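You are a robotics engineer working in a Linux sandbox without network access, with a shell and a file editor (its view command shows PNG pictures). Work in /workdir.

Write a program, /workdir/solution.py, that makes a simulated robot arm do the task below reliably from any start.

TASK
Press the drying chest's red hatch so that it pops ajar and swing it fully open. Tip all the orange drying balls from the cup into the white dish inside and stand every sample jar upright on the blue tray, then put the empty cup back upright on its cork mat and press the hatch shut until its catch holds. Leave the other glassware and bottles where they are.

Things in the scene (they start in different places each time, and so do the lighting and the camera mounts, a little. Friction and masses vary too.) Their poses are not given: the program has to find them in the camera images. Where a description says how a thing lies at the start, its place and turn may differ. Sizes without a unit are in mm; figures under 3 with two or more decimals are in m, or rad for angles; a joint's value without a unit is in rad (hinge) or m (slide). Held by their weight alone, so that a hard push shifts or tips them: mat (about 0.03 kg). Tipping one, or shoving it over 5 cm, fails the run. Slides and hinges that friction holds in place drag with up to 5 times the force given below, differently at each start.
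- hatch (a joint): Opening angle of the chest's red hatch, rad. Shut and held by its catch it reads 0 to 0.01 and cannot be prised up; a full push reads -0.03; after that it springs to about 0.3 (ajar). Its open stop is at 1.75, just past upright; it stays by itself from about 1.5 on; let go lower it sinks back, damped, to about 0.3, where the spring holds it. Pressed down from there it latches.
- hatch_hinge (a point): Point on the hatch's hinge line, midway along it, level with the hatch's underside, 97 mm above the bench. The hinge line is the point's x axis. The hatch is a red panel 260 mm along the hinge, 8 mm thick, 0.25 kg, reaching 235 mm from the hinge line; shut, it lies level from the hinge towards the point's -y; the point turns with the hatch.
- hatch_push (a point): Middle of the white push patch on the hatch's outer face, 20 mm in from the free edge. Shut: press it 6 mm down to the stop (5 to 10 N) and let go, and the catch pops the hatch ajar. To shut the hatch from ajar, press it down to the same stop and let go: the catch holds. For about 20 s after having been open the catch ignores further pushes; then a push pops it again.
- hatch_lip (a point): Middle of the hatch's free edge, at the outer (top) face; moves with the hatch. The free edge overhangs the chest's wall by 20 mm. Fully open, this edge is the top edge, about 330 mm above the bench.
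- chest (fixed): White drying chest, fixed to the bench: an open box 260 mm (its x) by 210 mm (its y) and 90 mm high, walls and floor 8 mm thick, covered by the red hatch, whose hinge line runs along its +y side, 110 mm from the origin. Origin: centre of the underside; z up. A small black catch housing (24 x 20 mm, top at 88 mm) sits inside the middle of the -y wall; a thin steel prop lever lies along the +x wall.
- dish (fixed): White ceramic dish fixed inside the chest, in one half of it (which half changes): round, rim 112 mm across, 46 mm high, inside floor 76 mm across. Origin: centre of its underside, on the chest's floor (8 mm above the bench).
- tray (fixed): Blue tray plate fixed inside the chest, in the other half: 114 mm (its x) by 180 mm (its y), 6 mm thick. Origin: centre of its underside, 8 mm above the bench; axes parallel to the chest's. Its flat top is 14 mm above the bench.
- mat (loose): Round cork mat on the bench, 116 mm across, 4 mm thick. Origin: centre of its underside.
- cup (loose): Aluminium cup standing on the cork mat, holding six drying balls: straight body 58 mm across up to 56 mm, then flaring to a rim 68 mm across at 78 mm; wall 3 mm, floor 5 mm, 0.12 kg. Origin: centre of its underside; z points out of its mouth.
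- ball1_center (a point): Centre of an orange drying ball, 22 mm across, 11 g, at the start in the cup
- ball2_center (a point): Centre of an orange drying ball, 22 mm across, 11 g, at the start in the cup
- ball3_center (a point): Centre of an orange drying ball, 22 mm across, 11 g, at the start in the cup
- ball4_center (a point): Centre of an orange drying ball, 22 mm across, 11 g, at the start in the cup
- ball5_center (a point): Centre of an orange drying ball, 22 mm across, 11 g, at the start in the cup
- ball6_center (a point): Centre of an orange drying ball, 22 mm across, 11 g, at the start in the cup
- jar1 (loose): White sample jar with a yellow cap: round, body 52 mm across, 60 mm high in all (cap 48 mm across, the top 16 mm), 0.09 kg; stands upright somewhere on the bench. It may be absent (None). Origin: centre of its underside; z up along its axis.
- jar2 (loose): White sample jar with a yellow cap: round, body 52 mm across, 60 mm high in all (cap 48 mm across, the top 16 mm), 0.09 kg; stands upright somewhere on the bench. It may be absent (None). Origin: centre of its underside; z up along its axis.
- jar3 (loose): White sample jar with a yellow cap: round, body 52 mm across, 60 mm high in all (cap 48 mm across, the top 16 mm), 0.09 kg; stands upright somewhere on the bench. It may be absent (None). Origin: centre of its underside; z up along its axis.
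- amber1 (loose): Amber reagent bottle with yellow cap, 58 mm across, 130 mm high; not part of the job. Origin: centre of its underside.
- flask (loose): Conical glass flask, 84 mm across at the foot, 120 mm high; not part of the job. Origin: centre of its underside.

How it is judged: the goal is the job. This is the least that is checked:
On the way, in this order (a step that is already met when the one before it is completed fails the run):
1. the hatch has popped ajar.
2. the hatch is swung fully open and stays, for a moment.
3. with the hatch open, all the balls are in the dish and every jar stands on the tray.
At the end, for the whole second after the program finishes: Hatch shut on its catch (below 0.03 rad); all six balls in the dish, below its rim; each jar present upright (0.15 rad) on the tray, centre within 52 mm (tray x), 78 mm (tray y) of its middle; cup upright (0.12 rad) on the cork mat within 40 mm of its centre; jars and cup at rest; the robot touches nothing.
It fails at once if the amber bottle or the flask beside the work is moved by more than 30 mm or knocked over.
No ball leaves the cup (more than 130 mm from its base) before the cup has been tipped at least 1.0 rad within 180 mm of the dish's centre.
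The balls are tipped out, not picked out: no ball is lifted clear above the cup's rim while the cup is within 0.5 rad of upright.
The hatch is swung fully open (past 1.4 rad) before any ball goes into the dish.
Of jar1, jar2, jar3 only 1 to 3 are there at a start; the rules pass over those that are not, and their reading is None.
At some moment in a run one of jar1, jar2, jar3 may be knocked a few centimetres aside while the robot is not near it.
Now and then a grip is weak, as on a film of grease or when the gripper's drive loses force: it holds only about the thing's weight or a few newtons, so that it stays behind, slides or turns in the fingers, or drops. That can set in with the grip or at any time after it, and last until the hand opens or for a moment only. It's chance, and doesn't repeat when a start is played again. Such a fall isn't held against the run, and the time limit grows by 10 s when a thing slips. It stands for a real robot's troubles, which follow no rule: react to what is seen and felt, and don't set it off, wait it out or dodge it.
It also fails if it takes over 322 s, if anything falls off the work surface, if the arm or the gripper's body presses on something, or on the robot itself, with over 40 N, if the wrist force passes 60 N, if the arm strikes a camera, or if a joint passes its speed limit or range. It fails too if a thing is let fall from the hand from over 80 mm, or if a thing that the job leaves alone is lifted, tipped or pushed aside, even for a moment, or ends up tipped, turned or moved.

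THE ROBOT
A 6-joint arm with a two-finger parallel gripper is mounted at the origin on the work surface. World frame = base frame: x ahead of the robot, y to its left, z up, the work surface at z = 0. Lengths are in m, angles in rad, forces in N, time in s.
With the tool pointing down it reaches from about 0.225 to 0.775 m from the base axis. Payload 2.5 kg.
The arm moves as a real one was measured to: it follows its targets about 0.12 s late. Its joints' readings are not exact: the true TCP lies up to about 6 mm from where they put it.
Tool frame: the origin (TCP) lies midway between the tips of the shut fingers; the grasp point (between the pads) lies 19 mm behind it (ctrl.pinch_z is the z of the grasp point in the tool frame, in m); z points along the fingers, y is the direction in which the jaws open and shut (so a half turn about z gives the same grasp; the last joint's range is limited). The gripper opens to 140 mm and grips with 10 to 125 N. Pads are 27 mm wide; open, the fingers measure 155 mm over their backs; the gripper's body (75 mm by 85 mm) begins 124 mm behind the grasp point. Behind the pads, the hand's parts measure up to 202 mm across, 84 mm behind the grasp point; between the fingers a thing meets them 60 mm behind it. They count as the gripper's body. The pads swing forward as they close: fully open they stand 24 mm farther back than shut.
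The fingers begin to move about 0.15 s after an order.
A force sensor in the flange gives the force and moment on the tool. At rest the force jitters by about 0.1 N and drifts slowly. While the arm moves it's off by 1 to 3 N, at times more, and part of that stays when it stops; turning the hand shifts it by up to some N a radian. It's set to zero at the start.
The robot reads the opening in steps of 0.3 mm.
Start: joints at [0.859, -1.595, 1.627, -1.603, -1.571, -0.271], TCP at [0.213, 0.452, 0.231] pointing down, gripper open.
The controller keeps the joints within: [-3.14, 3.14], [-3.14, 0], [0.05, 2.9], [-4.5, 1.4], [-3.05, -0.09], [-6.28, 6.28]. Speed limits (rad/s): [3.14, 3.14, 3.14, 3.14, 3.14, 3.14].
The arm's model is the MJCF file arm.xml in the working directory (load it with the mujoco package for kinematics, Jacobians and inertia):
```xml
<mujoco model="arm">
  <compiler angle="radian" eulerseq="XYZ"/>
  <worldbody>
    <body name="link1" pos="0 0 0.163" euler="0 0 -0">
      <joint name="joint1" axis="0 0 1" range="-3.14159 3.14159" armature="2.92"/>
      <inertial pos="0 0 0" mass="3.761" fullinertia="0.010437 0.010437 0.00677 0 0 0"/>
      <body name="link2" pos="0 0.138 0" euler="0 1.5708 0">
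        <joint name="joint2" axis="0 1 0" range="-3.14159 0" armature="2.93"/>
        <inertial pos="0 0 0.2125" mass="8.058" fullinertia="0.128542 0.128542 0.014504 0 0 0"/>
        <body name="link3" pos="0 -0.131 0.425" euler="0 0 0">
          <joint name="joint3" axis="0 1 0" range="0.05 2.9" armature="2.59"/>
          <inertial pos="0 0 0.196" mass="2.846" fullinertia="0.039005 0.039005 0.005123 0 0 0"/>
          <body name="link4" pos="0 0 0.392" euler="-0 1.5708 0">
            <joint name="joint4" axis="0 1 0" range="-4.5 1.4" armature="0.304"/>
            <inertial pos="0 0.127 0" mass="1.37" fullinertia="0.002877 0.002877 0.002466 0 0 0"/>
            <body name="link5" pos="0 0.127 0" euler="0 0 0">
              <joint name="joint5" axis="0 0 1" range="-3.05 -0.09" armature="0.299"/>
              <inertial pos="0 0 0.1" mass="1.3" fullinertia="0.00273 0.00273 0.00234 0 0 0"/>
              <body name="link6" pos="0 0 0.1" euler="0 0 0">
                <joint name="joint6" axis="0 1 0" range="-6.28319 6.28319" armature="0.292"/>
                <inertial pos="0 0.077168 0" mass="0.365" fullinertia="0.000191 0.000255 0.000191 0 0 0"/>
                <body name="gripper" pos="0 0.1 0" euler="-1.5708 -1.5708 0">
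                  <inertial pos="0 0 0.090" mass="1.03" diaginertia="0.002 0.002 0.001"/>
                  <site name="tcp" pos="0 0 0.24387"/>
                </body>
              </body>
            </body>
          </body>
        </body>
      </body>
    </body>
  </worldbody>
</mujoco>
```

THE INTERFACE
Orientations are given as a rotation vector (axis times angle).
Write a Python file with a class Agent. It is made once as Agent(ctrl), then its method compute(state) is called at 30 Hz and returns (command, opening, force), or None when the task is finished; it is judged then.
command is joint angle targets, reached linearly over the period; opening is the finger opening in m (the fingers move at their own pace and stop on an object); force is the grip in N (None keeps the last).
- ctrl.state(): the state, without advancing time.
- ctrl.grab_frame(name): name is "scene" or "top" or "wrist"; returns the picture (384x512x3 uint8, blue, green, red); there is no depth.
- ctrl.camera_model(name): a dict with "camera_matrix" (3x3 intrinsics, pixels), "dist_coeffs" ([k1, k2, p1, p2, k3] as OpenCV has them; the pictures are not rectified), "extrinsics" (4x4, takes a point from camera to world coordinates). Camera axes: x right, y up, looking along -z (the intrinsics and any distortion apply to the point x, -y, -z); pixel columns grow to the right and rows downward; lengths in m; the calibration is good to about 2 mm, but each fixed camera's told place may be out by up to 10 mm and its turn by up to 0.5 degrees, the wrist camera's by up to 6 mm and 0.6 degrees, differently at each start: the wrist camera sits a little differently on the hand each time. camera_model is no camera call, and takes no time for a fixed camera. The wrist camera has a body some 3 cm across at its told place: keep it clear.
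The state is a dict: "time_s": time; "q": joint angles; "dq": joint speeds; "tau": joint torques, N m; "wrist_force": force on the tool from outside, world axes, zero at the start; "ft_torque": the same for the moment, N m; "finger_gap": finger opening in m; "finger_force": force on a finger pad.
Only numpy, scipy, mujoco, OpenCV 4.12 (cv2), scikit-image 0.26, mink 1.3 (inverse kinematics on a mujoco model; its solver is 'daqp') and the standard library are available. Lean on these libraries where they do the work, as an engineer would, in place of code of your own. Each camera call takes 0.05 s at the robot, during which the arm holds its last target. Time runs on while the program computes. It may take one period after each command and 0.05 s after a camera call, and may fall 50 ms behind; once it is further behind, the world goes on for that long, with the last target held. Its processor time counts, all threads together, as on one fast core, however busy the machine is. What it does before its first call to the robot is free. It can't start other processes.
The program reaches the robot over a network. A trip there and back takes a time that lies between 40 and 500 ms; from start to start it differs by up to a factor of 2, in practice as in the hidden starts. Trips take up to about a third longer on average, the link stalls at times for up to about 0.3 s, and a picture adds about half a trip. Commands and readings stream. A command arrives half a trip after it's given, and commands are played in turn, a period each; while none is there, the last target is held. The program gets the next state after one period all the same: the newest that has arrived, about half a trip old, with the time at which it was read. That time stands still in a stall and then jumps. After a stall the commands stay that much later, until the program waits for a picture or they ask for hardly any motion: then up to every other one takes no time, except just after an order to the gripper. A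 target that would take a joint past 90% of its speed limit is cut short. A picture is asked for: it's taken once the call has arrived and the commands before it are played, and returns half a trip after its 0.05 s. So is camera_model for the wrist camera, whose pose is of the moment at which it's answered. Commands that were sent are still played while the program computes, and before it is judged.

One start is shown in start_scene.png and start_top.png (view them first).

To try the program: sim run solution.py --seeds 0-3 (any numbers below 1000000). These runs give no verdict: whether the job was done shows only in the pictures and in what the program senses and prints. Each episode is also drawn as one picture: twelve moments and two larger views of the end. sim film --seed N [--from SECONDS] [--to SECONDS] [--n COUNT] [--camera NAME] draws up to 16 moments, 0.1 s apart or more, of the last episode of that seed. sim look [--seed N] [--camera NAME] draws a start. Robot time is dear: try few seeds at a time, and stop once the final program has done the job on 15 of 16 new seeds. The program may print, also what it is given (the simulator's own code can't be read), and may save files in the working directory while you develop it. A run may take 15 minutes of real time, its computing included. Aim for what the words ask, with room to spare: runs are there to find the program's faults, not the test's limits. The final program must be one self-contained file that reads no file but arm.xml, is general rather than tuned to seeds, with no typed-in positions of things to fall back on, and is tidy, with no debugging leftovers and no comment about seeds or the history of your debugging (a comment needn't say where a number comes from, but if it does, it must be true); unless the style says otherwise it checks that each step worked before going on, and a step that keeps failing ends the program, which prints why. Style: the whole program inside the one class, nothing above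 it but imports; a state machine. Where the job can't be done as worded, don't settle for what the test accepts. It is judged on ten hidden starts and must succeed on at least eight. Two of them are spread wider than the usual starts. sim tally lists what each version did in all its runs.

```bash
cd /workdir; ls -la; sim --help; nproc; python -V
```

View /workdir/start_scene.png

View /workdir/start_top.png

```text
total 496
drwxr-xr-x  3 agent agent   4096 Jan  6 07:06 .
drwxr-xr-x 23 root  root    4096 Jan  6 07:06 ..
-rw-r--r--  1 agent agent   1910 Jan  1  1970 arm.xml
drwxr-xr-x  2 agent agent   4096 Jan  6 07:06 pics
-rw-r--r--  1 agent agent 260958 Jan  1  1970 start_scene.png
-rw-r--r--  1 agent agent 229225 Jan  1  1970 start_top.png
usage: sim [-h] {run,look,film,tally} ...

positional arguments:
  {run,look,film,tally}

options:
  -h, --help            show this help message and exit
4
Python 3.13.15
```

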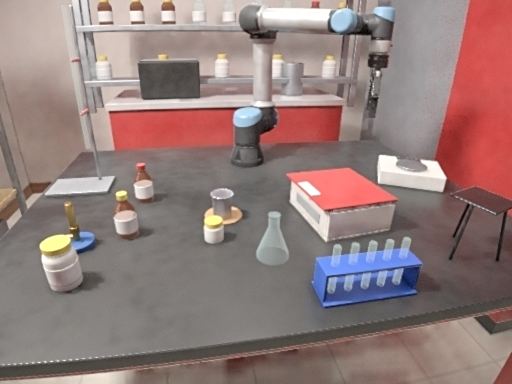

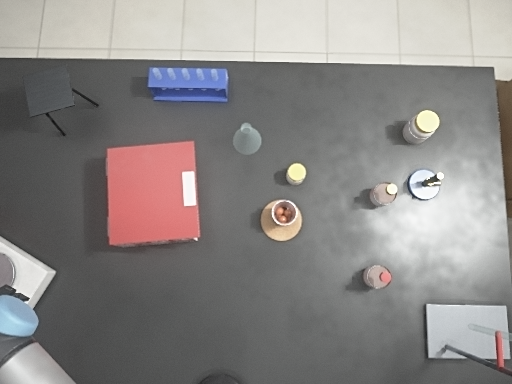

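```bash
cd /workdir; for c in run look film tally; do sim $c --help; done; ls pics; for s in 1 2 3 4 5 6 7 8; do sim look --seed $s; done; ls pics
```

```text
usage: sim run [-h] [--seeds SEEDS] [--film] program

positional arguments:
  program

options:
  -h, --help     show this help message and exit
  --seeds SEEDS
  --film
usage: sim look [-h] [--seed SEED] [--camera CAMERA]

options:
  -h, --help       show this help message and exit
  --seed SEED
  --camera CAMERA
usage: sim film [-h] [--seed SEED] [--from START] [--to STOP] [--n N]
                [--camera CAMERA]

options:
  -h, --help       show this help message and exit
  --seed SEED
  --from START
  --to STOP
  --n N
  --camera CAMERA
usage: sim tally [-h] [program]

positional arguments:
  program

options:
  -h, --help  show this help message and exit
picture: /workdir/pics/look_1.png
picture: /workdir/pics/look_2.png
picture: /workdir/pics/look_3.png
picture: /workdir/pics/look_4.png
picture: /workdir/pics/look_5.png
picture: /workdir/pics/look_6.png
picture: /workdir/pics/look_7.png
picture: /workdir/pics/look_8.png
look_1.png
look_2.png
look_3.png
look_4.png
look_5.png
look_6.png
look_7.png
look_8.png
```

```bash
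cd /workdir; python -c "
import cv2;print(cv2.imread('pics/look_1.png').shape)"; sim look --seed 1 --camera top;sim look --seed 1 --camera wrist; ls pics
```

View /workdir/pics/look_2.png

```text
(384, 512, 3)
picture: /workdir/pics/look_9.png
picture: /workdir/pics/look_10.png
look_1.png
look_10.png
look_2.png
look_3.png
look_4.png
look_5.png
look_6.png
look_7.png
look_8.png
look_9.png
```

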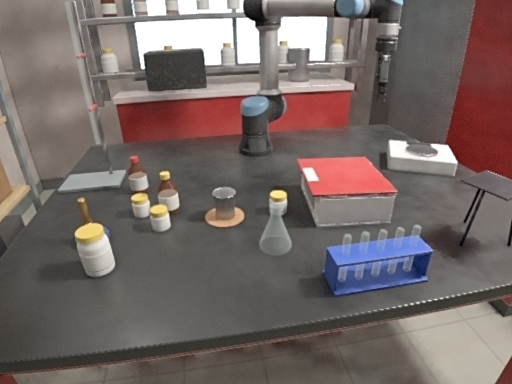

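```bash
cd /workdir; mkdir -p dev; for s in $(seq 0 15); do f=$(sim look --seed $s --camera top | awk '{print $2}'); cp $f dev/top_$s.png; f=$(sim look --seed $s --camera scene | awk '{print $2}'); cp $f dev/scene_$s.png; done
python -c "
import cv2,numpy as np
for c in ['top','scene']:
  im=[cv2.imread(f'dev/{c}_{s}.png') for s in range(16)]
  cv2.imwrite(f'dev/m_{c}.png',np.vstack([np.hstack(im[i*4:i*4+4]) for i in range(4)]))
"
```

View /workdir/dev/m_top.png

View /workdir/dev/m_scene.png

View /workdir/pics/look_10.png

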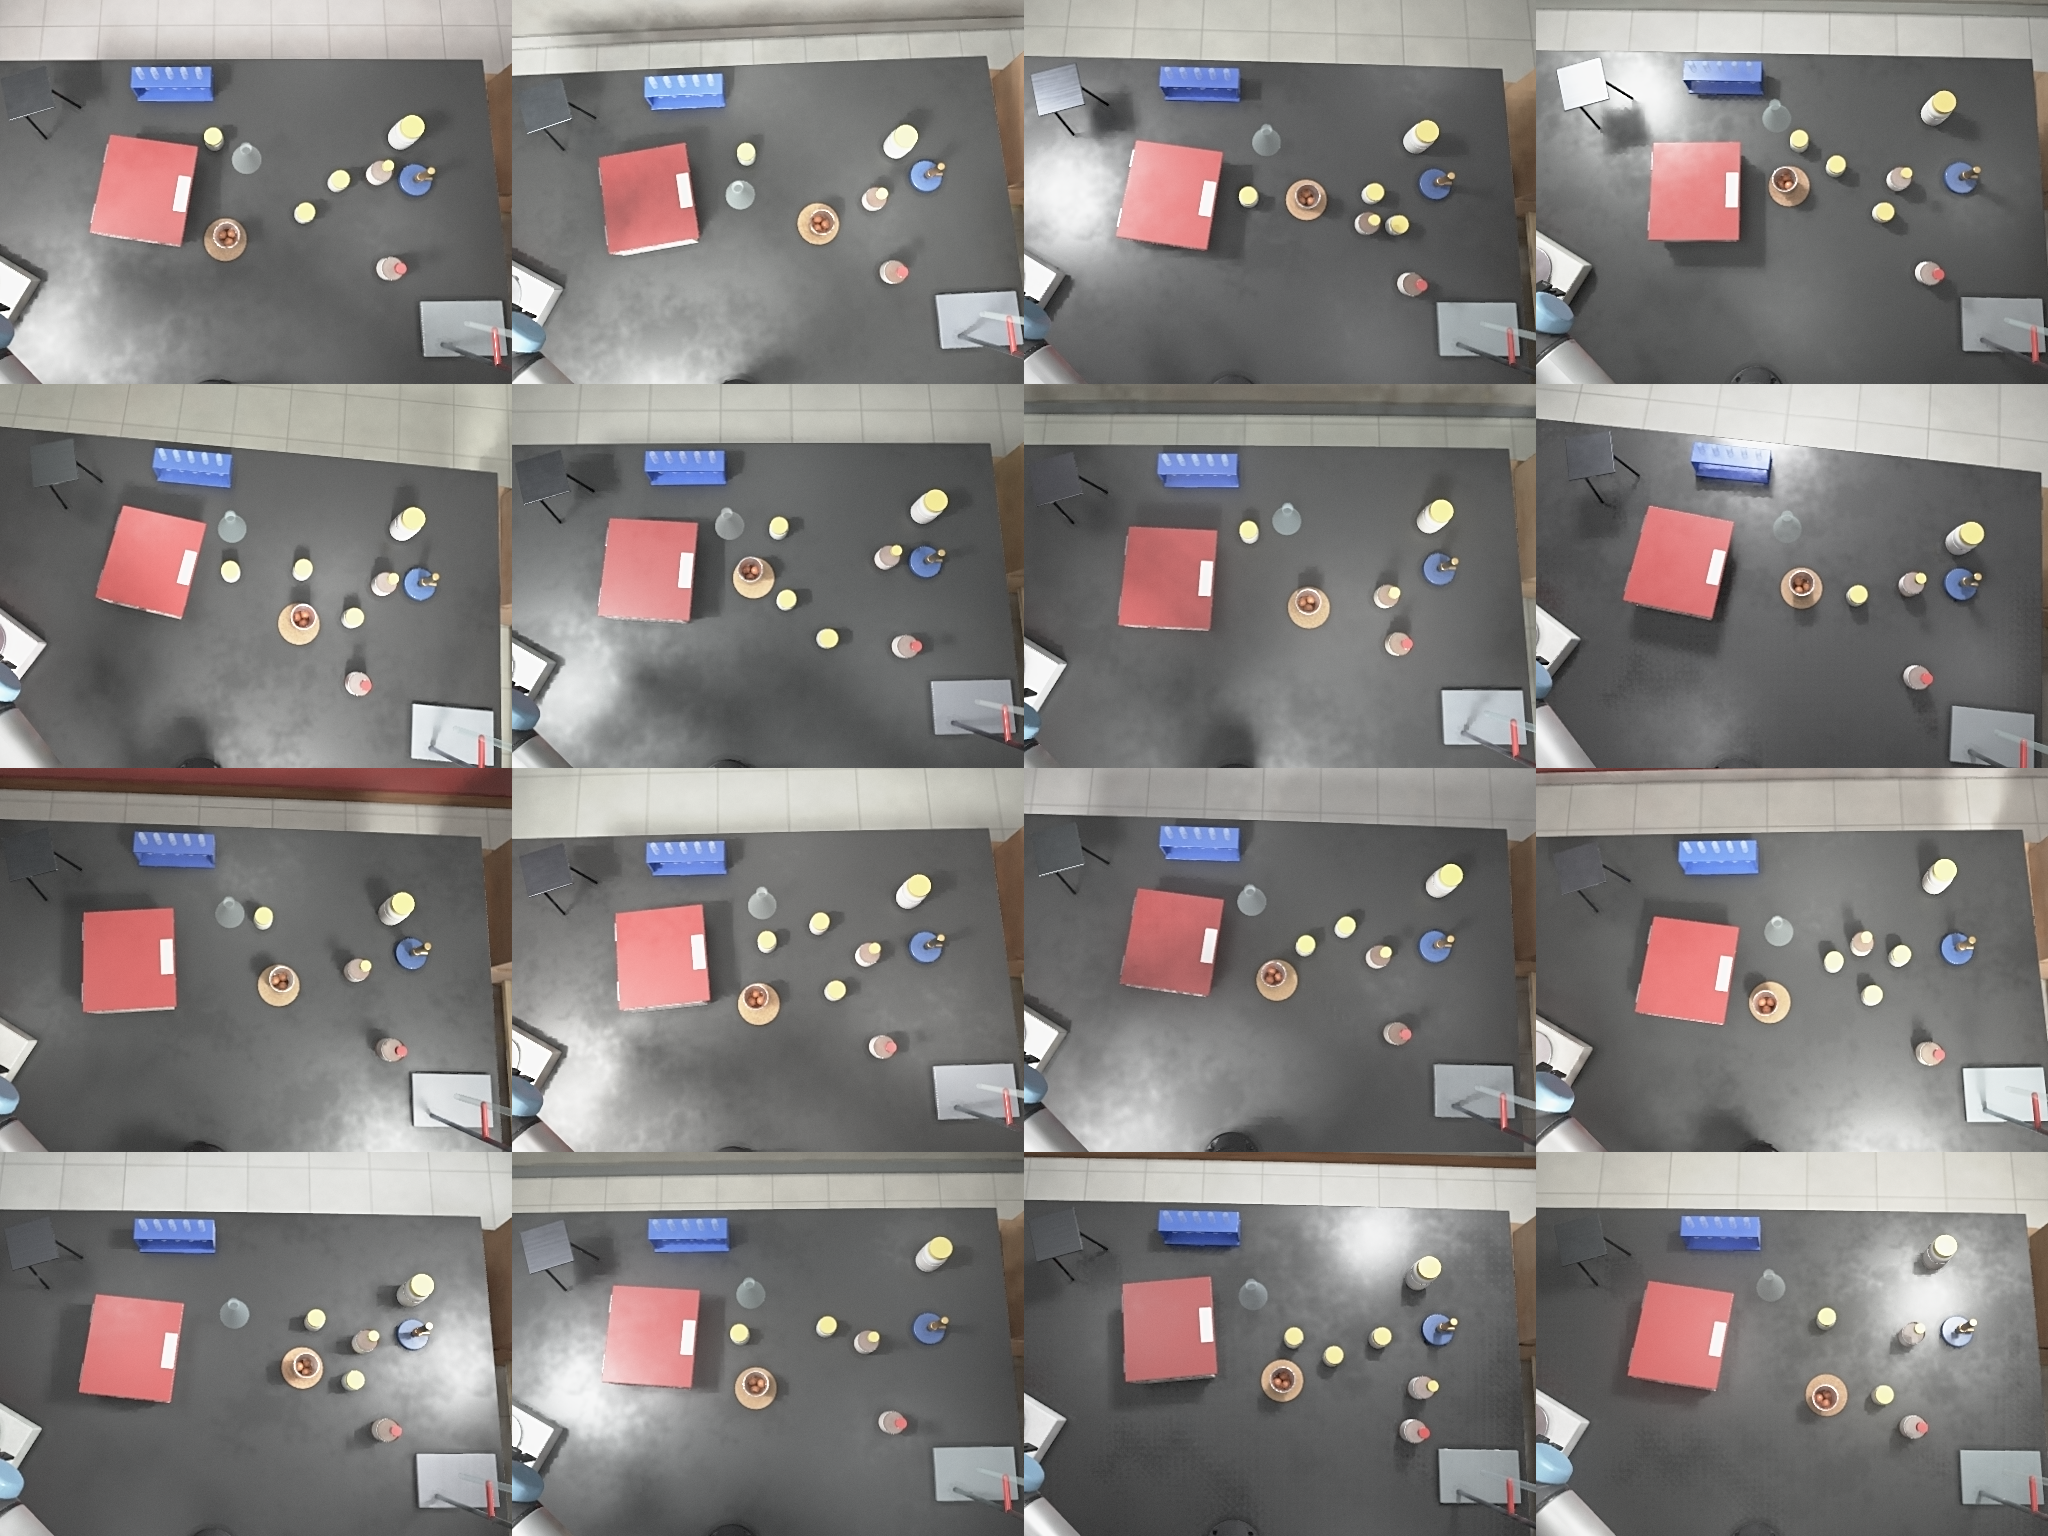

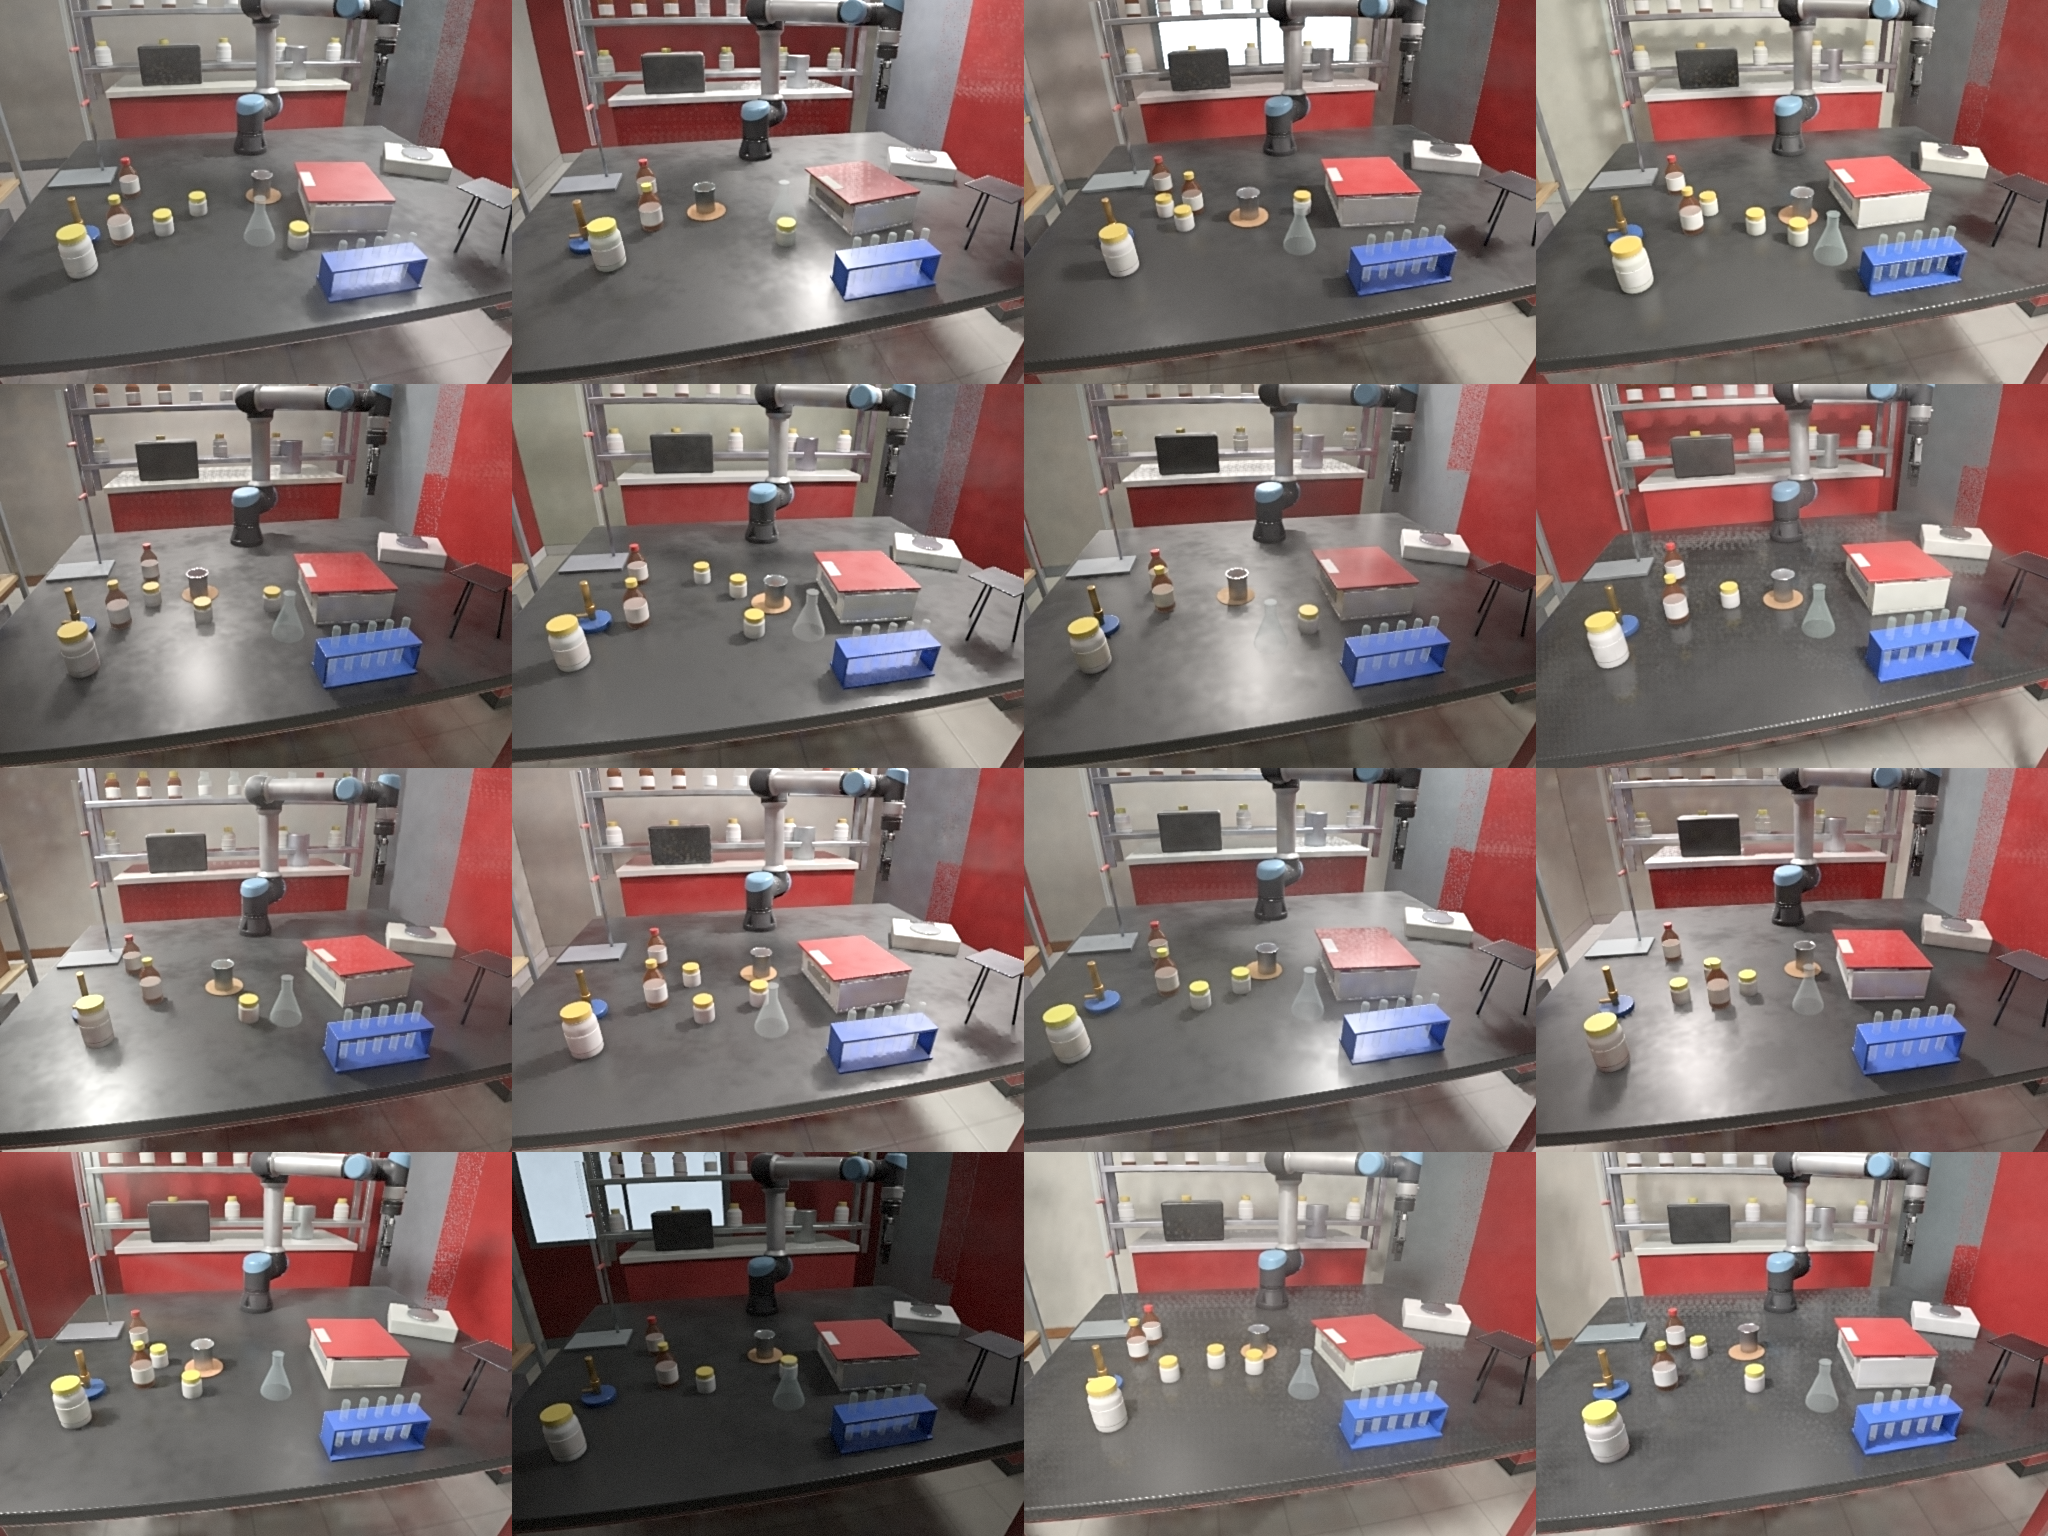

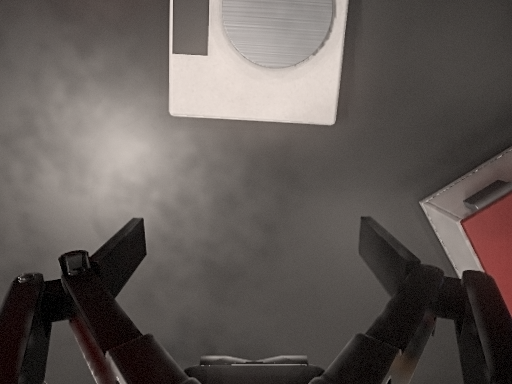

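```bash
cd /workdir; cat > dev/probe0.py <<'E'
import numpy as np, cv2, pickle, os, time
class Agent:
    def __init__(s, ctrl):
        s.c=ctrl
        print([a for a in dir(ctrl) if not a.startswith('_')], ctrl.pinch_z, os.getcwd())
    def compute(s, st):
        print(st)
        d={'st':st}
        for n in ['top','scene','wrist']:
            d[n]=(s.c.grab_frame(n), s.c.camera_model(n))
            print(n,d[n][1], s.c.state()['time_s'])
        k=len([f for f in os.listdir('/workdir/dev') if f.startswith('p0_')])
        pickle.dump(d,open(f'/workdir/dev/p0_{k}.pkl','wb'))
        return None
E
time sim run dev/probe0.py --seeds 0; ls dev pics
```

```text
seed 0: ran (2.38 s)
  peaks (forces smoothed over 0.04 s; joint_speed as a share of its limit): {'wrist_N': 0.03, 'joint_speed': 0.0}
  printed:
    ['Unreachable', 'camera_model', 'grab_frame', 'pinch_z', 'state'] -0.0188 /workdir
    {'time_s': 0.0, 'q': array([ 0.858696, -1.5945  ,  1.6272  , -1.6035  , -1.5708  , -0.271308]), 'dq': array([ 1.53341744e-03, -9.07971399e-04, -3.39532458e-03, -9.69022305e-04,
           -3.30258892e-03,  4.57762096e-05]), 'tau': array([ 5.08591396e-03, -2.27652744e+01, -2.36999964e+01, -2.63971723e+00,
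           -2.18639032e-03,  2.38365484e-03]), 'wrist_force': array([0., 0., 0.]), 'ft_torque': array([-4.53478238e-05, -6.38058368e-04,  3.85968142e-04]), 'finger_force': 0.0, 'finger_gap': 0.13992}
    top {'camera_matrix': array([[437.63364699,   0.        , 253.83932084],
           [  0.        , 437.63364699, 185.22117125],
           [  0.        ,   0.        ,   1.        ]]), 'dist_coeffs': array([-0.02065794,  0.        ,  0.        ,  0.        ,  0.        ]), 'extrinsics': array([[-0.01013288,  0.98176038, -0.18985226,  0.36046121],
           [-0.99994771, -0.00968656,  0.00327869, -0.10451709],
           [ 0.00137987,  0.18987556,  0.9818072 ,  1.21078672],
           [ 0.        ,  0.        ,  0.        ,  1.        ]])} 0.2167
    scene {'camera_matrix': array([[326.54980517,   0.        , 251.0817768 ],
           [  0.        , 326.54980517, 195.24254298],
           [  0.        ,   0.        ,   1.        ]]), 'dist_coeffs': array([-0.07855464,  0.        ,  0.        ,  0.        ,  0.        ]), 'extrinsics': array([[ 0.17613296, -0.46484988,  0.86769336,  1.36702019],
           [ 0.98433391,  0.07601339, -0.15908712, -0.24084804],
           [ 0.00799531,  0.88212049,  0.47095596,  0.52328148],
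           [ 0.        ,  0.        ,  0.        ,  1.        ]])} 0.5417
    wrist {'camera_matrix': array([[324.39306847,   0.        , 250.85517027],
           [  0.        , 324.39306847, 187.33561198],
           [  0.        ,   0.        ,   1.        ]]), 'dist_coeffs': array([-0.04510652,  0.        ,  0.        ,  0.        ,  0.        ]), 'extrinsics': array([[ 9.04611776e-01,  4.14556267e-01,  9.90991222e-02,
             2.43059066e-01],
           [-4.26235874e-01,  8.80212636e-01,  2.08683241e-01,
             5.23430113e-01],
           [-7.17354297e-04, -2.31016918e-01,  9.72949469e-01,
             4.55567850e-01],
           [ 0.00000000e+00,  0.00000000e+00,  0.00000000e+00,
             1.00000000e+00]])} 1.0083
1 run
dev:
m_scene.png
m_top.png
p0_0.pkl
probe0.py
scene_0.png
scene_1.png
scene_10.png
scene_11.png
scene_12.png
scene_13.png
scene_14.png
scene_15.png
scene_2.png
scene_3.png
scene_4.png
scene_5.png
scene_6.png
scene_7.png
scene_8.png
scene_9.png
top_0.png
top_1.png
top_10.png
top_11.png
top_12.png
top_13.png
top_14.png
top_15.png
top_2.png
top_3.png
top_4.png
top_5.png
top_6.png
top_7.png
top_8.png
top_9.png

pics:
look_1.png
look_10.png
look_11.png
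look_12.png
look_13.png
look_14.png
look_15.png
look_16.png
look_17.png
look_18.png
look_19.png
look_2.png
look_20.png
look_21.png
look_22.png
look_23.png
look_24.png
look_25.png
look_26.png
look_27.png
look_28.png
look_29.png
look_3.png
look_30.png
look_31.png
look_32.png
look_33.png
look_34.png
look_35.png
look_36.png
look_37.png
look_38.png
look_39.png
look_4.png
look_40.png
look_41.png
look_42.png
look_5.png
look_6.png
look_7.png
look_8.png
look_9.png

real	0m4.092s
user	0m0.021s
sys	0m0.008s
```

```bash
cd /workdir; cat > dev/a.py <<'E'
import pickle,numpy as np,mujoco,cv2
np.set_printoptions(precision=4,suppress=True)
d=pickle.load(open('dev/p0_0.pkl','rb'))
m=mujoco.MjModel.from_xml_path('arm.xml');D=mujoco.MjData(m);D.qpos[:]=d['st']['q'];mujoco.mj_kinematics(m,D)
T=np.eye(4);T[:3,:3]=D.site_xmat[0].reshape(3,3);T[:3,3]=D.site_xpos[0];print(T)
print(np.linalg.inv(T)@d['wrist'][1]['extrinsics'])
im,c=d['top']
def bp(u,v,z):
    p=cv2.undistortPoints(np.array([[[u,v]]],float),c['camera_matrix'],c['dist_coeffs'])[0,0]
    E=c['extrinsics'];r=E[:3,:3]@[p[0],-p[1],-1];return E[:3,3]+r*(z-E[2,3])/r[2]
for n,u,v,z in [('c',110,136,.105),('c',197,146,.105),('c',182,245,.105),('c',91,233,.105),('mat',225,240,0),('jar',213,137,.06),('flask',247,158,0),('jar',339,179,.06),('amber',387,165,.13),('big',412,127,.11),('red',400,268,.12),('burner',415,180,0),('rack',170,100,0),('stand',445,345,0),('edge',250,60,0),('tripod',80,107,0)]: print(n,bp(u,v,z))
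cv2.imwrite('dev/v.png',np.hstack([cv2.resize(d[n][0],None,fx=2,fy=2,interpolation=cv2.INTER_CUBIC) for n in ['top','scene']]))
E
python dev/a.py
```

View /workdir/dev/v.png

```text
[[ 0.4267  0.9044  0.      0.2133]
 [ 0.9044 -0.4267 -0.      0.4522]
 [-0.      0.     -1.      0.2312]
 [ 0.      0.      0.      1.    ]]
[[ 0.0005  0.973   0.231   0.0771]
 [ 1.     -0.0006  0.0006 -0.0035]
 [ 0.0007  0.231  -0.973  -0.2244]
 [ 0.      0.      0.      1.    ]]
c [0.7102 0.2696 0.105 ]
c [0.6804 0.0396 0.105 ]
c [0.4233 0.0736 0.105 ]
c [0.4554 0.3045 0.105 ]
mat [ 0.4418 -0.0276  0.    ]
jar [0.7185 0.0021 0.06  ]
flask [ 0.6739 -0.0899  0.    ]
jar [ 0.5978 -0.3375  0.06  ]
amber [ 0.6185 -0.4474  0.13  ]
big [ 0.7257 -0.5272  0.11  ]
red [ 0.3607 -0.4652  0.12  ]
burner [ 0.6052 -0.5654  0.    ]
rack [0.8515 0.1347 0.    ]
stand [ 0.1583 -0.6108  0.    ]
edge [ 0.9758 -0.1009  0.    ]
tripod [0.833  0.3982 0.    ]
```

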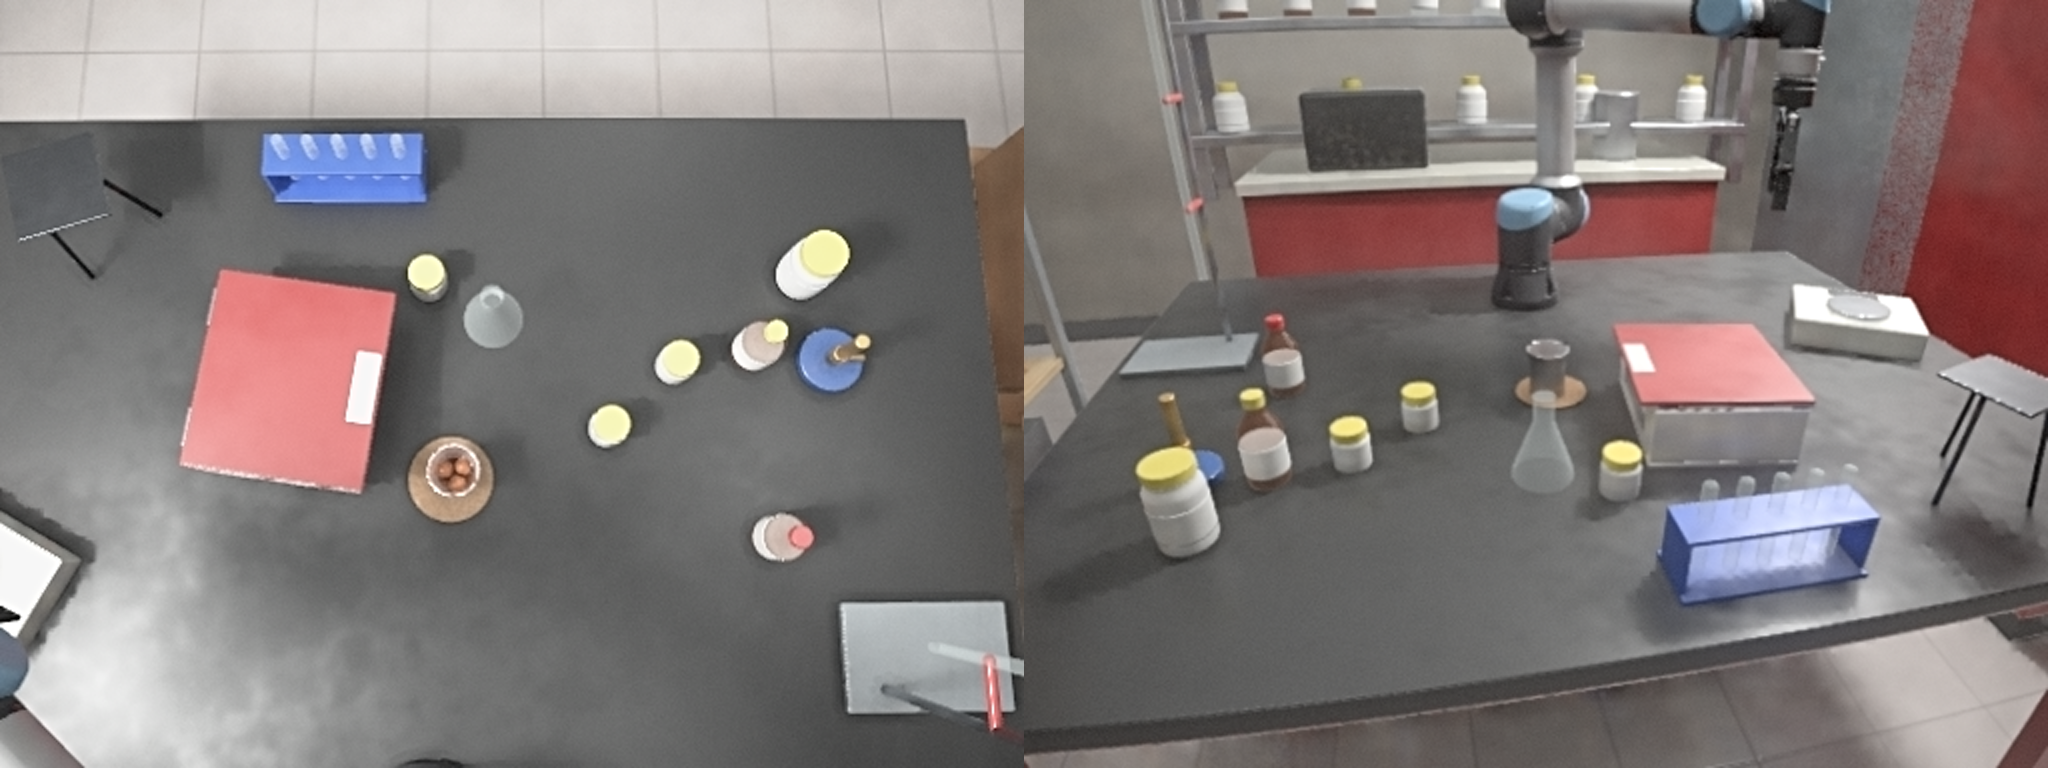

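```bash
cd /workdir; cat > dev/probe1.py <<'E'
import numpy as np, cv2, pickle, os, time, mujoco, mink
from scipy.spatial.transform import Rotation as Rot, Slerp
from scipy.interpolate import CubicSpline
np.set_printoptions(precision=4,suppress=True,linewidth=150)
class Agent:
    def __init__(s, ctrl):
        s.c=ctrl; s.m=mujoco.MjModel.from_xml_path('arm.xml'); s.cfg=mink.Configuration(s.m)
        s.task=mink.FrameTask('tcp','site',1.0,0.3,lm_damping=1e-3)
        s.gen=s.main(); s.q=None; s.op=0.14; s.shots=[]; s.log=[]; s.tag=''
    def fk(s,q):
        s.cfg.update(q); return s.cfg.get_transform_frame_to_world('tcp','site').as_matrix()
    def ik(s,T,q):
        s.cfg.update(q); s.task.set_target(mink.SE3.from_matrix(T))
        for i in range(20):
            if np.abs(s.task.compute_error(s.cfg)).max()<1e-4: break
            s.cfg.integrate_inplace(mink.solve_ik(s.cfg,[s.task],1.0,'daqp',1e-8),1.0)
        return s.cfg.q.copy()
    def pose(s,p,az,tilt=0):
        T=np.eye(4);T[:3,:3]=(Rot.from_euler('z',az)*Rot.from_euler('y',tilt)*Rot.from_euler('x',np.pi)).as_matrix();T[:3,3]=p;return T
    def move(s,T,v=0.25):
        A=s.fk(s.q); sl=Slerp([0,1],Rot.from_matrix([A[:3,:3],T[:3,:3]])); L=np.linalg.norm(T[:3,3]-A[:3,3]); an=Rot.from_matrix(A[:3,:3].T@T[:3,:3]).magnitude()
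        n=int(max(L/0.03,an/0.15))+2; Ts=[]
        for u in np.linspace(0,1,n)[1:]:
            B=np.eye(4);B[:3,:3]=sl(u).as_matrix();B[:3,3]=A[:3,3]*(1-u)+T[:3,3]*u;Ts.append(B)
        yield from s.follow(Ts,L/v)
    def follow(s,Ts,dur):
        Q=[s.q]
        for B in Ts: Q.append(s.ik(B,Q[-1]))
        Q=np.array(Q); sp=CubicSpline(np.linspace(0,1,len(Q)),Q)
        dur=max(dur*1.5,np.abs(np.diff(Q,axis=0)).max()*(len(Q)-1)/1.0,0.5)
        for u in np.linspace(0,1,int(dur*30)+1)[1:]:
            s.q=sp(u**3*(10-15*u+6*u*u)); yield
    def wait(s,t):
        for i in range(int(t*30)): yield
    def shot(s,tag,cams=('wrist',)):
        yield from s.wait(0.7)
        for c in cams:
            im=s.c.grab_frame(c); cm=s.c.camera_model(c); s.shots.append(dict(tag=tag,cam=c,im=im,cm=cm,q=s.st['q'],qc=s.q,gap=s.st['finger_gap']))
        return im,cm
    def bp(s,uv,c,z):
        p=cv2.undistortPoints(np.array(uv,float).reshape(-1,1,2),c['camera_matrix'],c['dist_coeffs'])[:,0]
        E=c['extrinsics'];r=np.c_[p[:,0],-p[:,1],-np.ones(len(p))]@E[:3,:3].T;return E[:3,3]+r*((z-E[2,3])/r[:,2])[:,None]
    def hatch(s,im,cm):
        h=cv2.cvtColor(im,cv2.COLOR_BGR2HSV); m=(((h[...,0]<8)|(h[...,0]>170))&(h[...,1]>80)).astype(np.uint8)
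        c=max(cv2.findContours(m,cv2.RETR_EXTERNAL,cv2.CHAIN_APPROX_NONE)[0],key=cv2.contourArea)
        (x,y),(w,hh),a=cv2.minAreaRect(s.bp(c,cm,.105)[:,:2].astype(np.float32)); print('hatch',x,y,w,hh,a)
        return np.array([x,y]),np.radians((a+45)%90-45)
    def main(s):
        im,cm=yield from s.shot('start',('scene','top'))
        c,yaw=s.hatch(im,cm)
        h=cv2.cvtColor(im,cv2.COLOR_BGR2HSV)
        cs=[]
        for az in [np.pi/2,0,-np.pi/2,-np.pi+.01]:
            yield from s.move(s.pose([*(c-0.04*np.array([np.cos(az),np.sin(az)])),0.29],az))
            im,cm=yield from s.shot('hatch'); cs.append(s.hatch(im,cm))
        c=np.mean([k[0] for k in cs],0); yaw=np.mean([k[1] for k in cs])
        for p in [(0.62,-0.05),(0.6,-0.33),(0.45,-0.3),(0.45,-0.05)]:
            yield from s.move(s.pose([*p,0.2],-np.pi/2)); yield from s.shot('bench')
        Rc=Rot.from_euler('z',yaw).as_matrix(); o=np.r_[c,0]+Rc@[0,.0075,0]
        W=lambda x,y,z:o+Rc@[x,y,z]
        az=yaw-np.pi/2
        yield from s.move(s.pose(W(0,-.0,.2),az))
        for g in [0.09,0.055,0.0]:
            s.op=g; yield from s.wait(.7); yield from s.shot('gap',('wrist','scene'))
        yield from s.move(s.pose(W(0,-.105,.118),az)); yield from s.wait(1)
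        f0=s.st['wrist_force'].copy(); z=.118; s.tag='press'
        while z>.088 and (s.st['wrist_force']-f0)[2]<14:
            z-=0.004/30; s.q=s.ik(s.pose(W(0,-.105,z),az),s.q); yield
        yield from s.wait(.7)
        yield from s.move(s.pose(W(0,-.105,.2),az),.08); s.tag=''
        yield from s.shot('ajar',('wrist','scene','top'))
        def arc(th,r,d): return W(0,.11-r*np.cos(th)-d*np.sin(th),.097+r*np.sin(th)-d*np.cos(th))
        yield from s.move(s.pose(W(0,-.16,.2),az,np.pi/4*-1*-1))
        print(s.fk(s.q),s.q)
        yield from s.move(s.pose(arc(.3,.27,.035),az,np.pi/4),.1)
        s.tag='swing'
        yield from s.move(s.pose(arc(.3,.21,.035),az,np.pi/4),.1)
        yield from s.shot('under',('wrist','scene'))
        yield from s.follow([s.pose(arc(t,.21,np.interp(t,[.3,1.2],[.035,.01])),az,np.pi/4) for t in np.linspace(.3,1.66,20)[1:]],4)
        yield from s.shot('swung',('wrist','scene'))
        s.tag=''
        yield from s.move(s.pose(W(0,-.03,.3),az)); s.op=.14
        yield from s.move(s.pose(W(0,0,.2),az))
        yield from s.shot('inside',('wrist','scene','top'))
        yield from s.move(s.pose([.4,-.2,.25],az))
        yield from s.shot('open',('scene','top'))
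    def compute(s, st):
        s.st=st
        if s.q is None: s.q=st['q'].copy()
        try: next(s.gen)
        except StopIteration:
            k=len([f for f in os.listdir('/workdir/dev') if f.startswith('p1_')])
            pickle.dump((s.shots,s.log),open(f'/workdir/dev/p1_{k}.pkl','wb')); return None
        s.log.append((s.tag,st,s.q))
        return s.q,s.op,40
E
time sim run dev/probe1.py --seeds 0
```

```text
seed 0: ran (63.61 s, 0.06 s of it while the program computed)
  peaks (forces smoothed over 0.04 s; joint_speed as a share of its limit): {'wrist_N': 31.81, 'joint_speed': 0.59}
  printed:
    hatch 0.5719981789588928 0.17081484198570251 0.2391635924577713 0.26121625304222107 81.5467529296875
    hatch 0.5614250302314758 0.1642613708972931 0.24258126318454742 0.2679426968097687 82.03839111328125
    hatch 0.5565065741539001 0.1693384349346161 0.24151185154914856 0.26753562688827515 82.10712432861328
    hatch 0.590579092502594 0.20716553926467896 0.3154206871986389 0.3135746419429779 81.49125671386719
    hatch 0.5869630575180054 0.15442587435245514 0.26825258135795593 0.31144869327545166 81.3578109741211
    [[-0.1014 -0.9897  0.1015  0.552 ]
     [-0.6998  0.1435  0.6998  0.0229]
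     [-0.7071 -0.     -0.7071  0.2   ]
     [ 0.      0.      0.      1.    ]] [-0.6397 -1.395   1.6407 -1.3724 -0.8995  0.9179]
seed 0 drawn, picture: /workdir/pics/film_2_0.png
1 run

real	1m4.009s
user	0m0.028s
sys	0m0.010s
```

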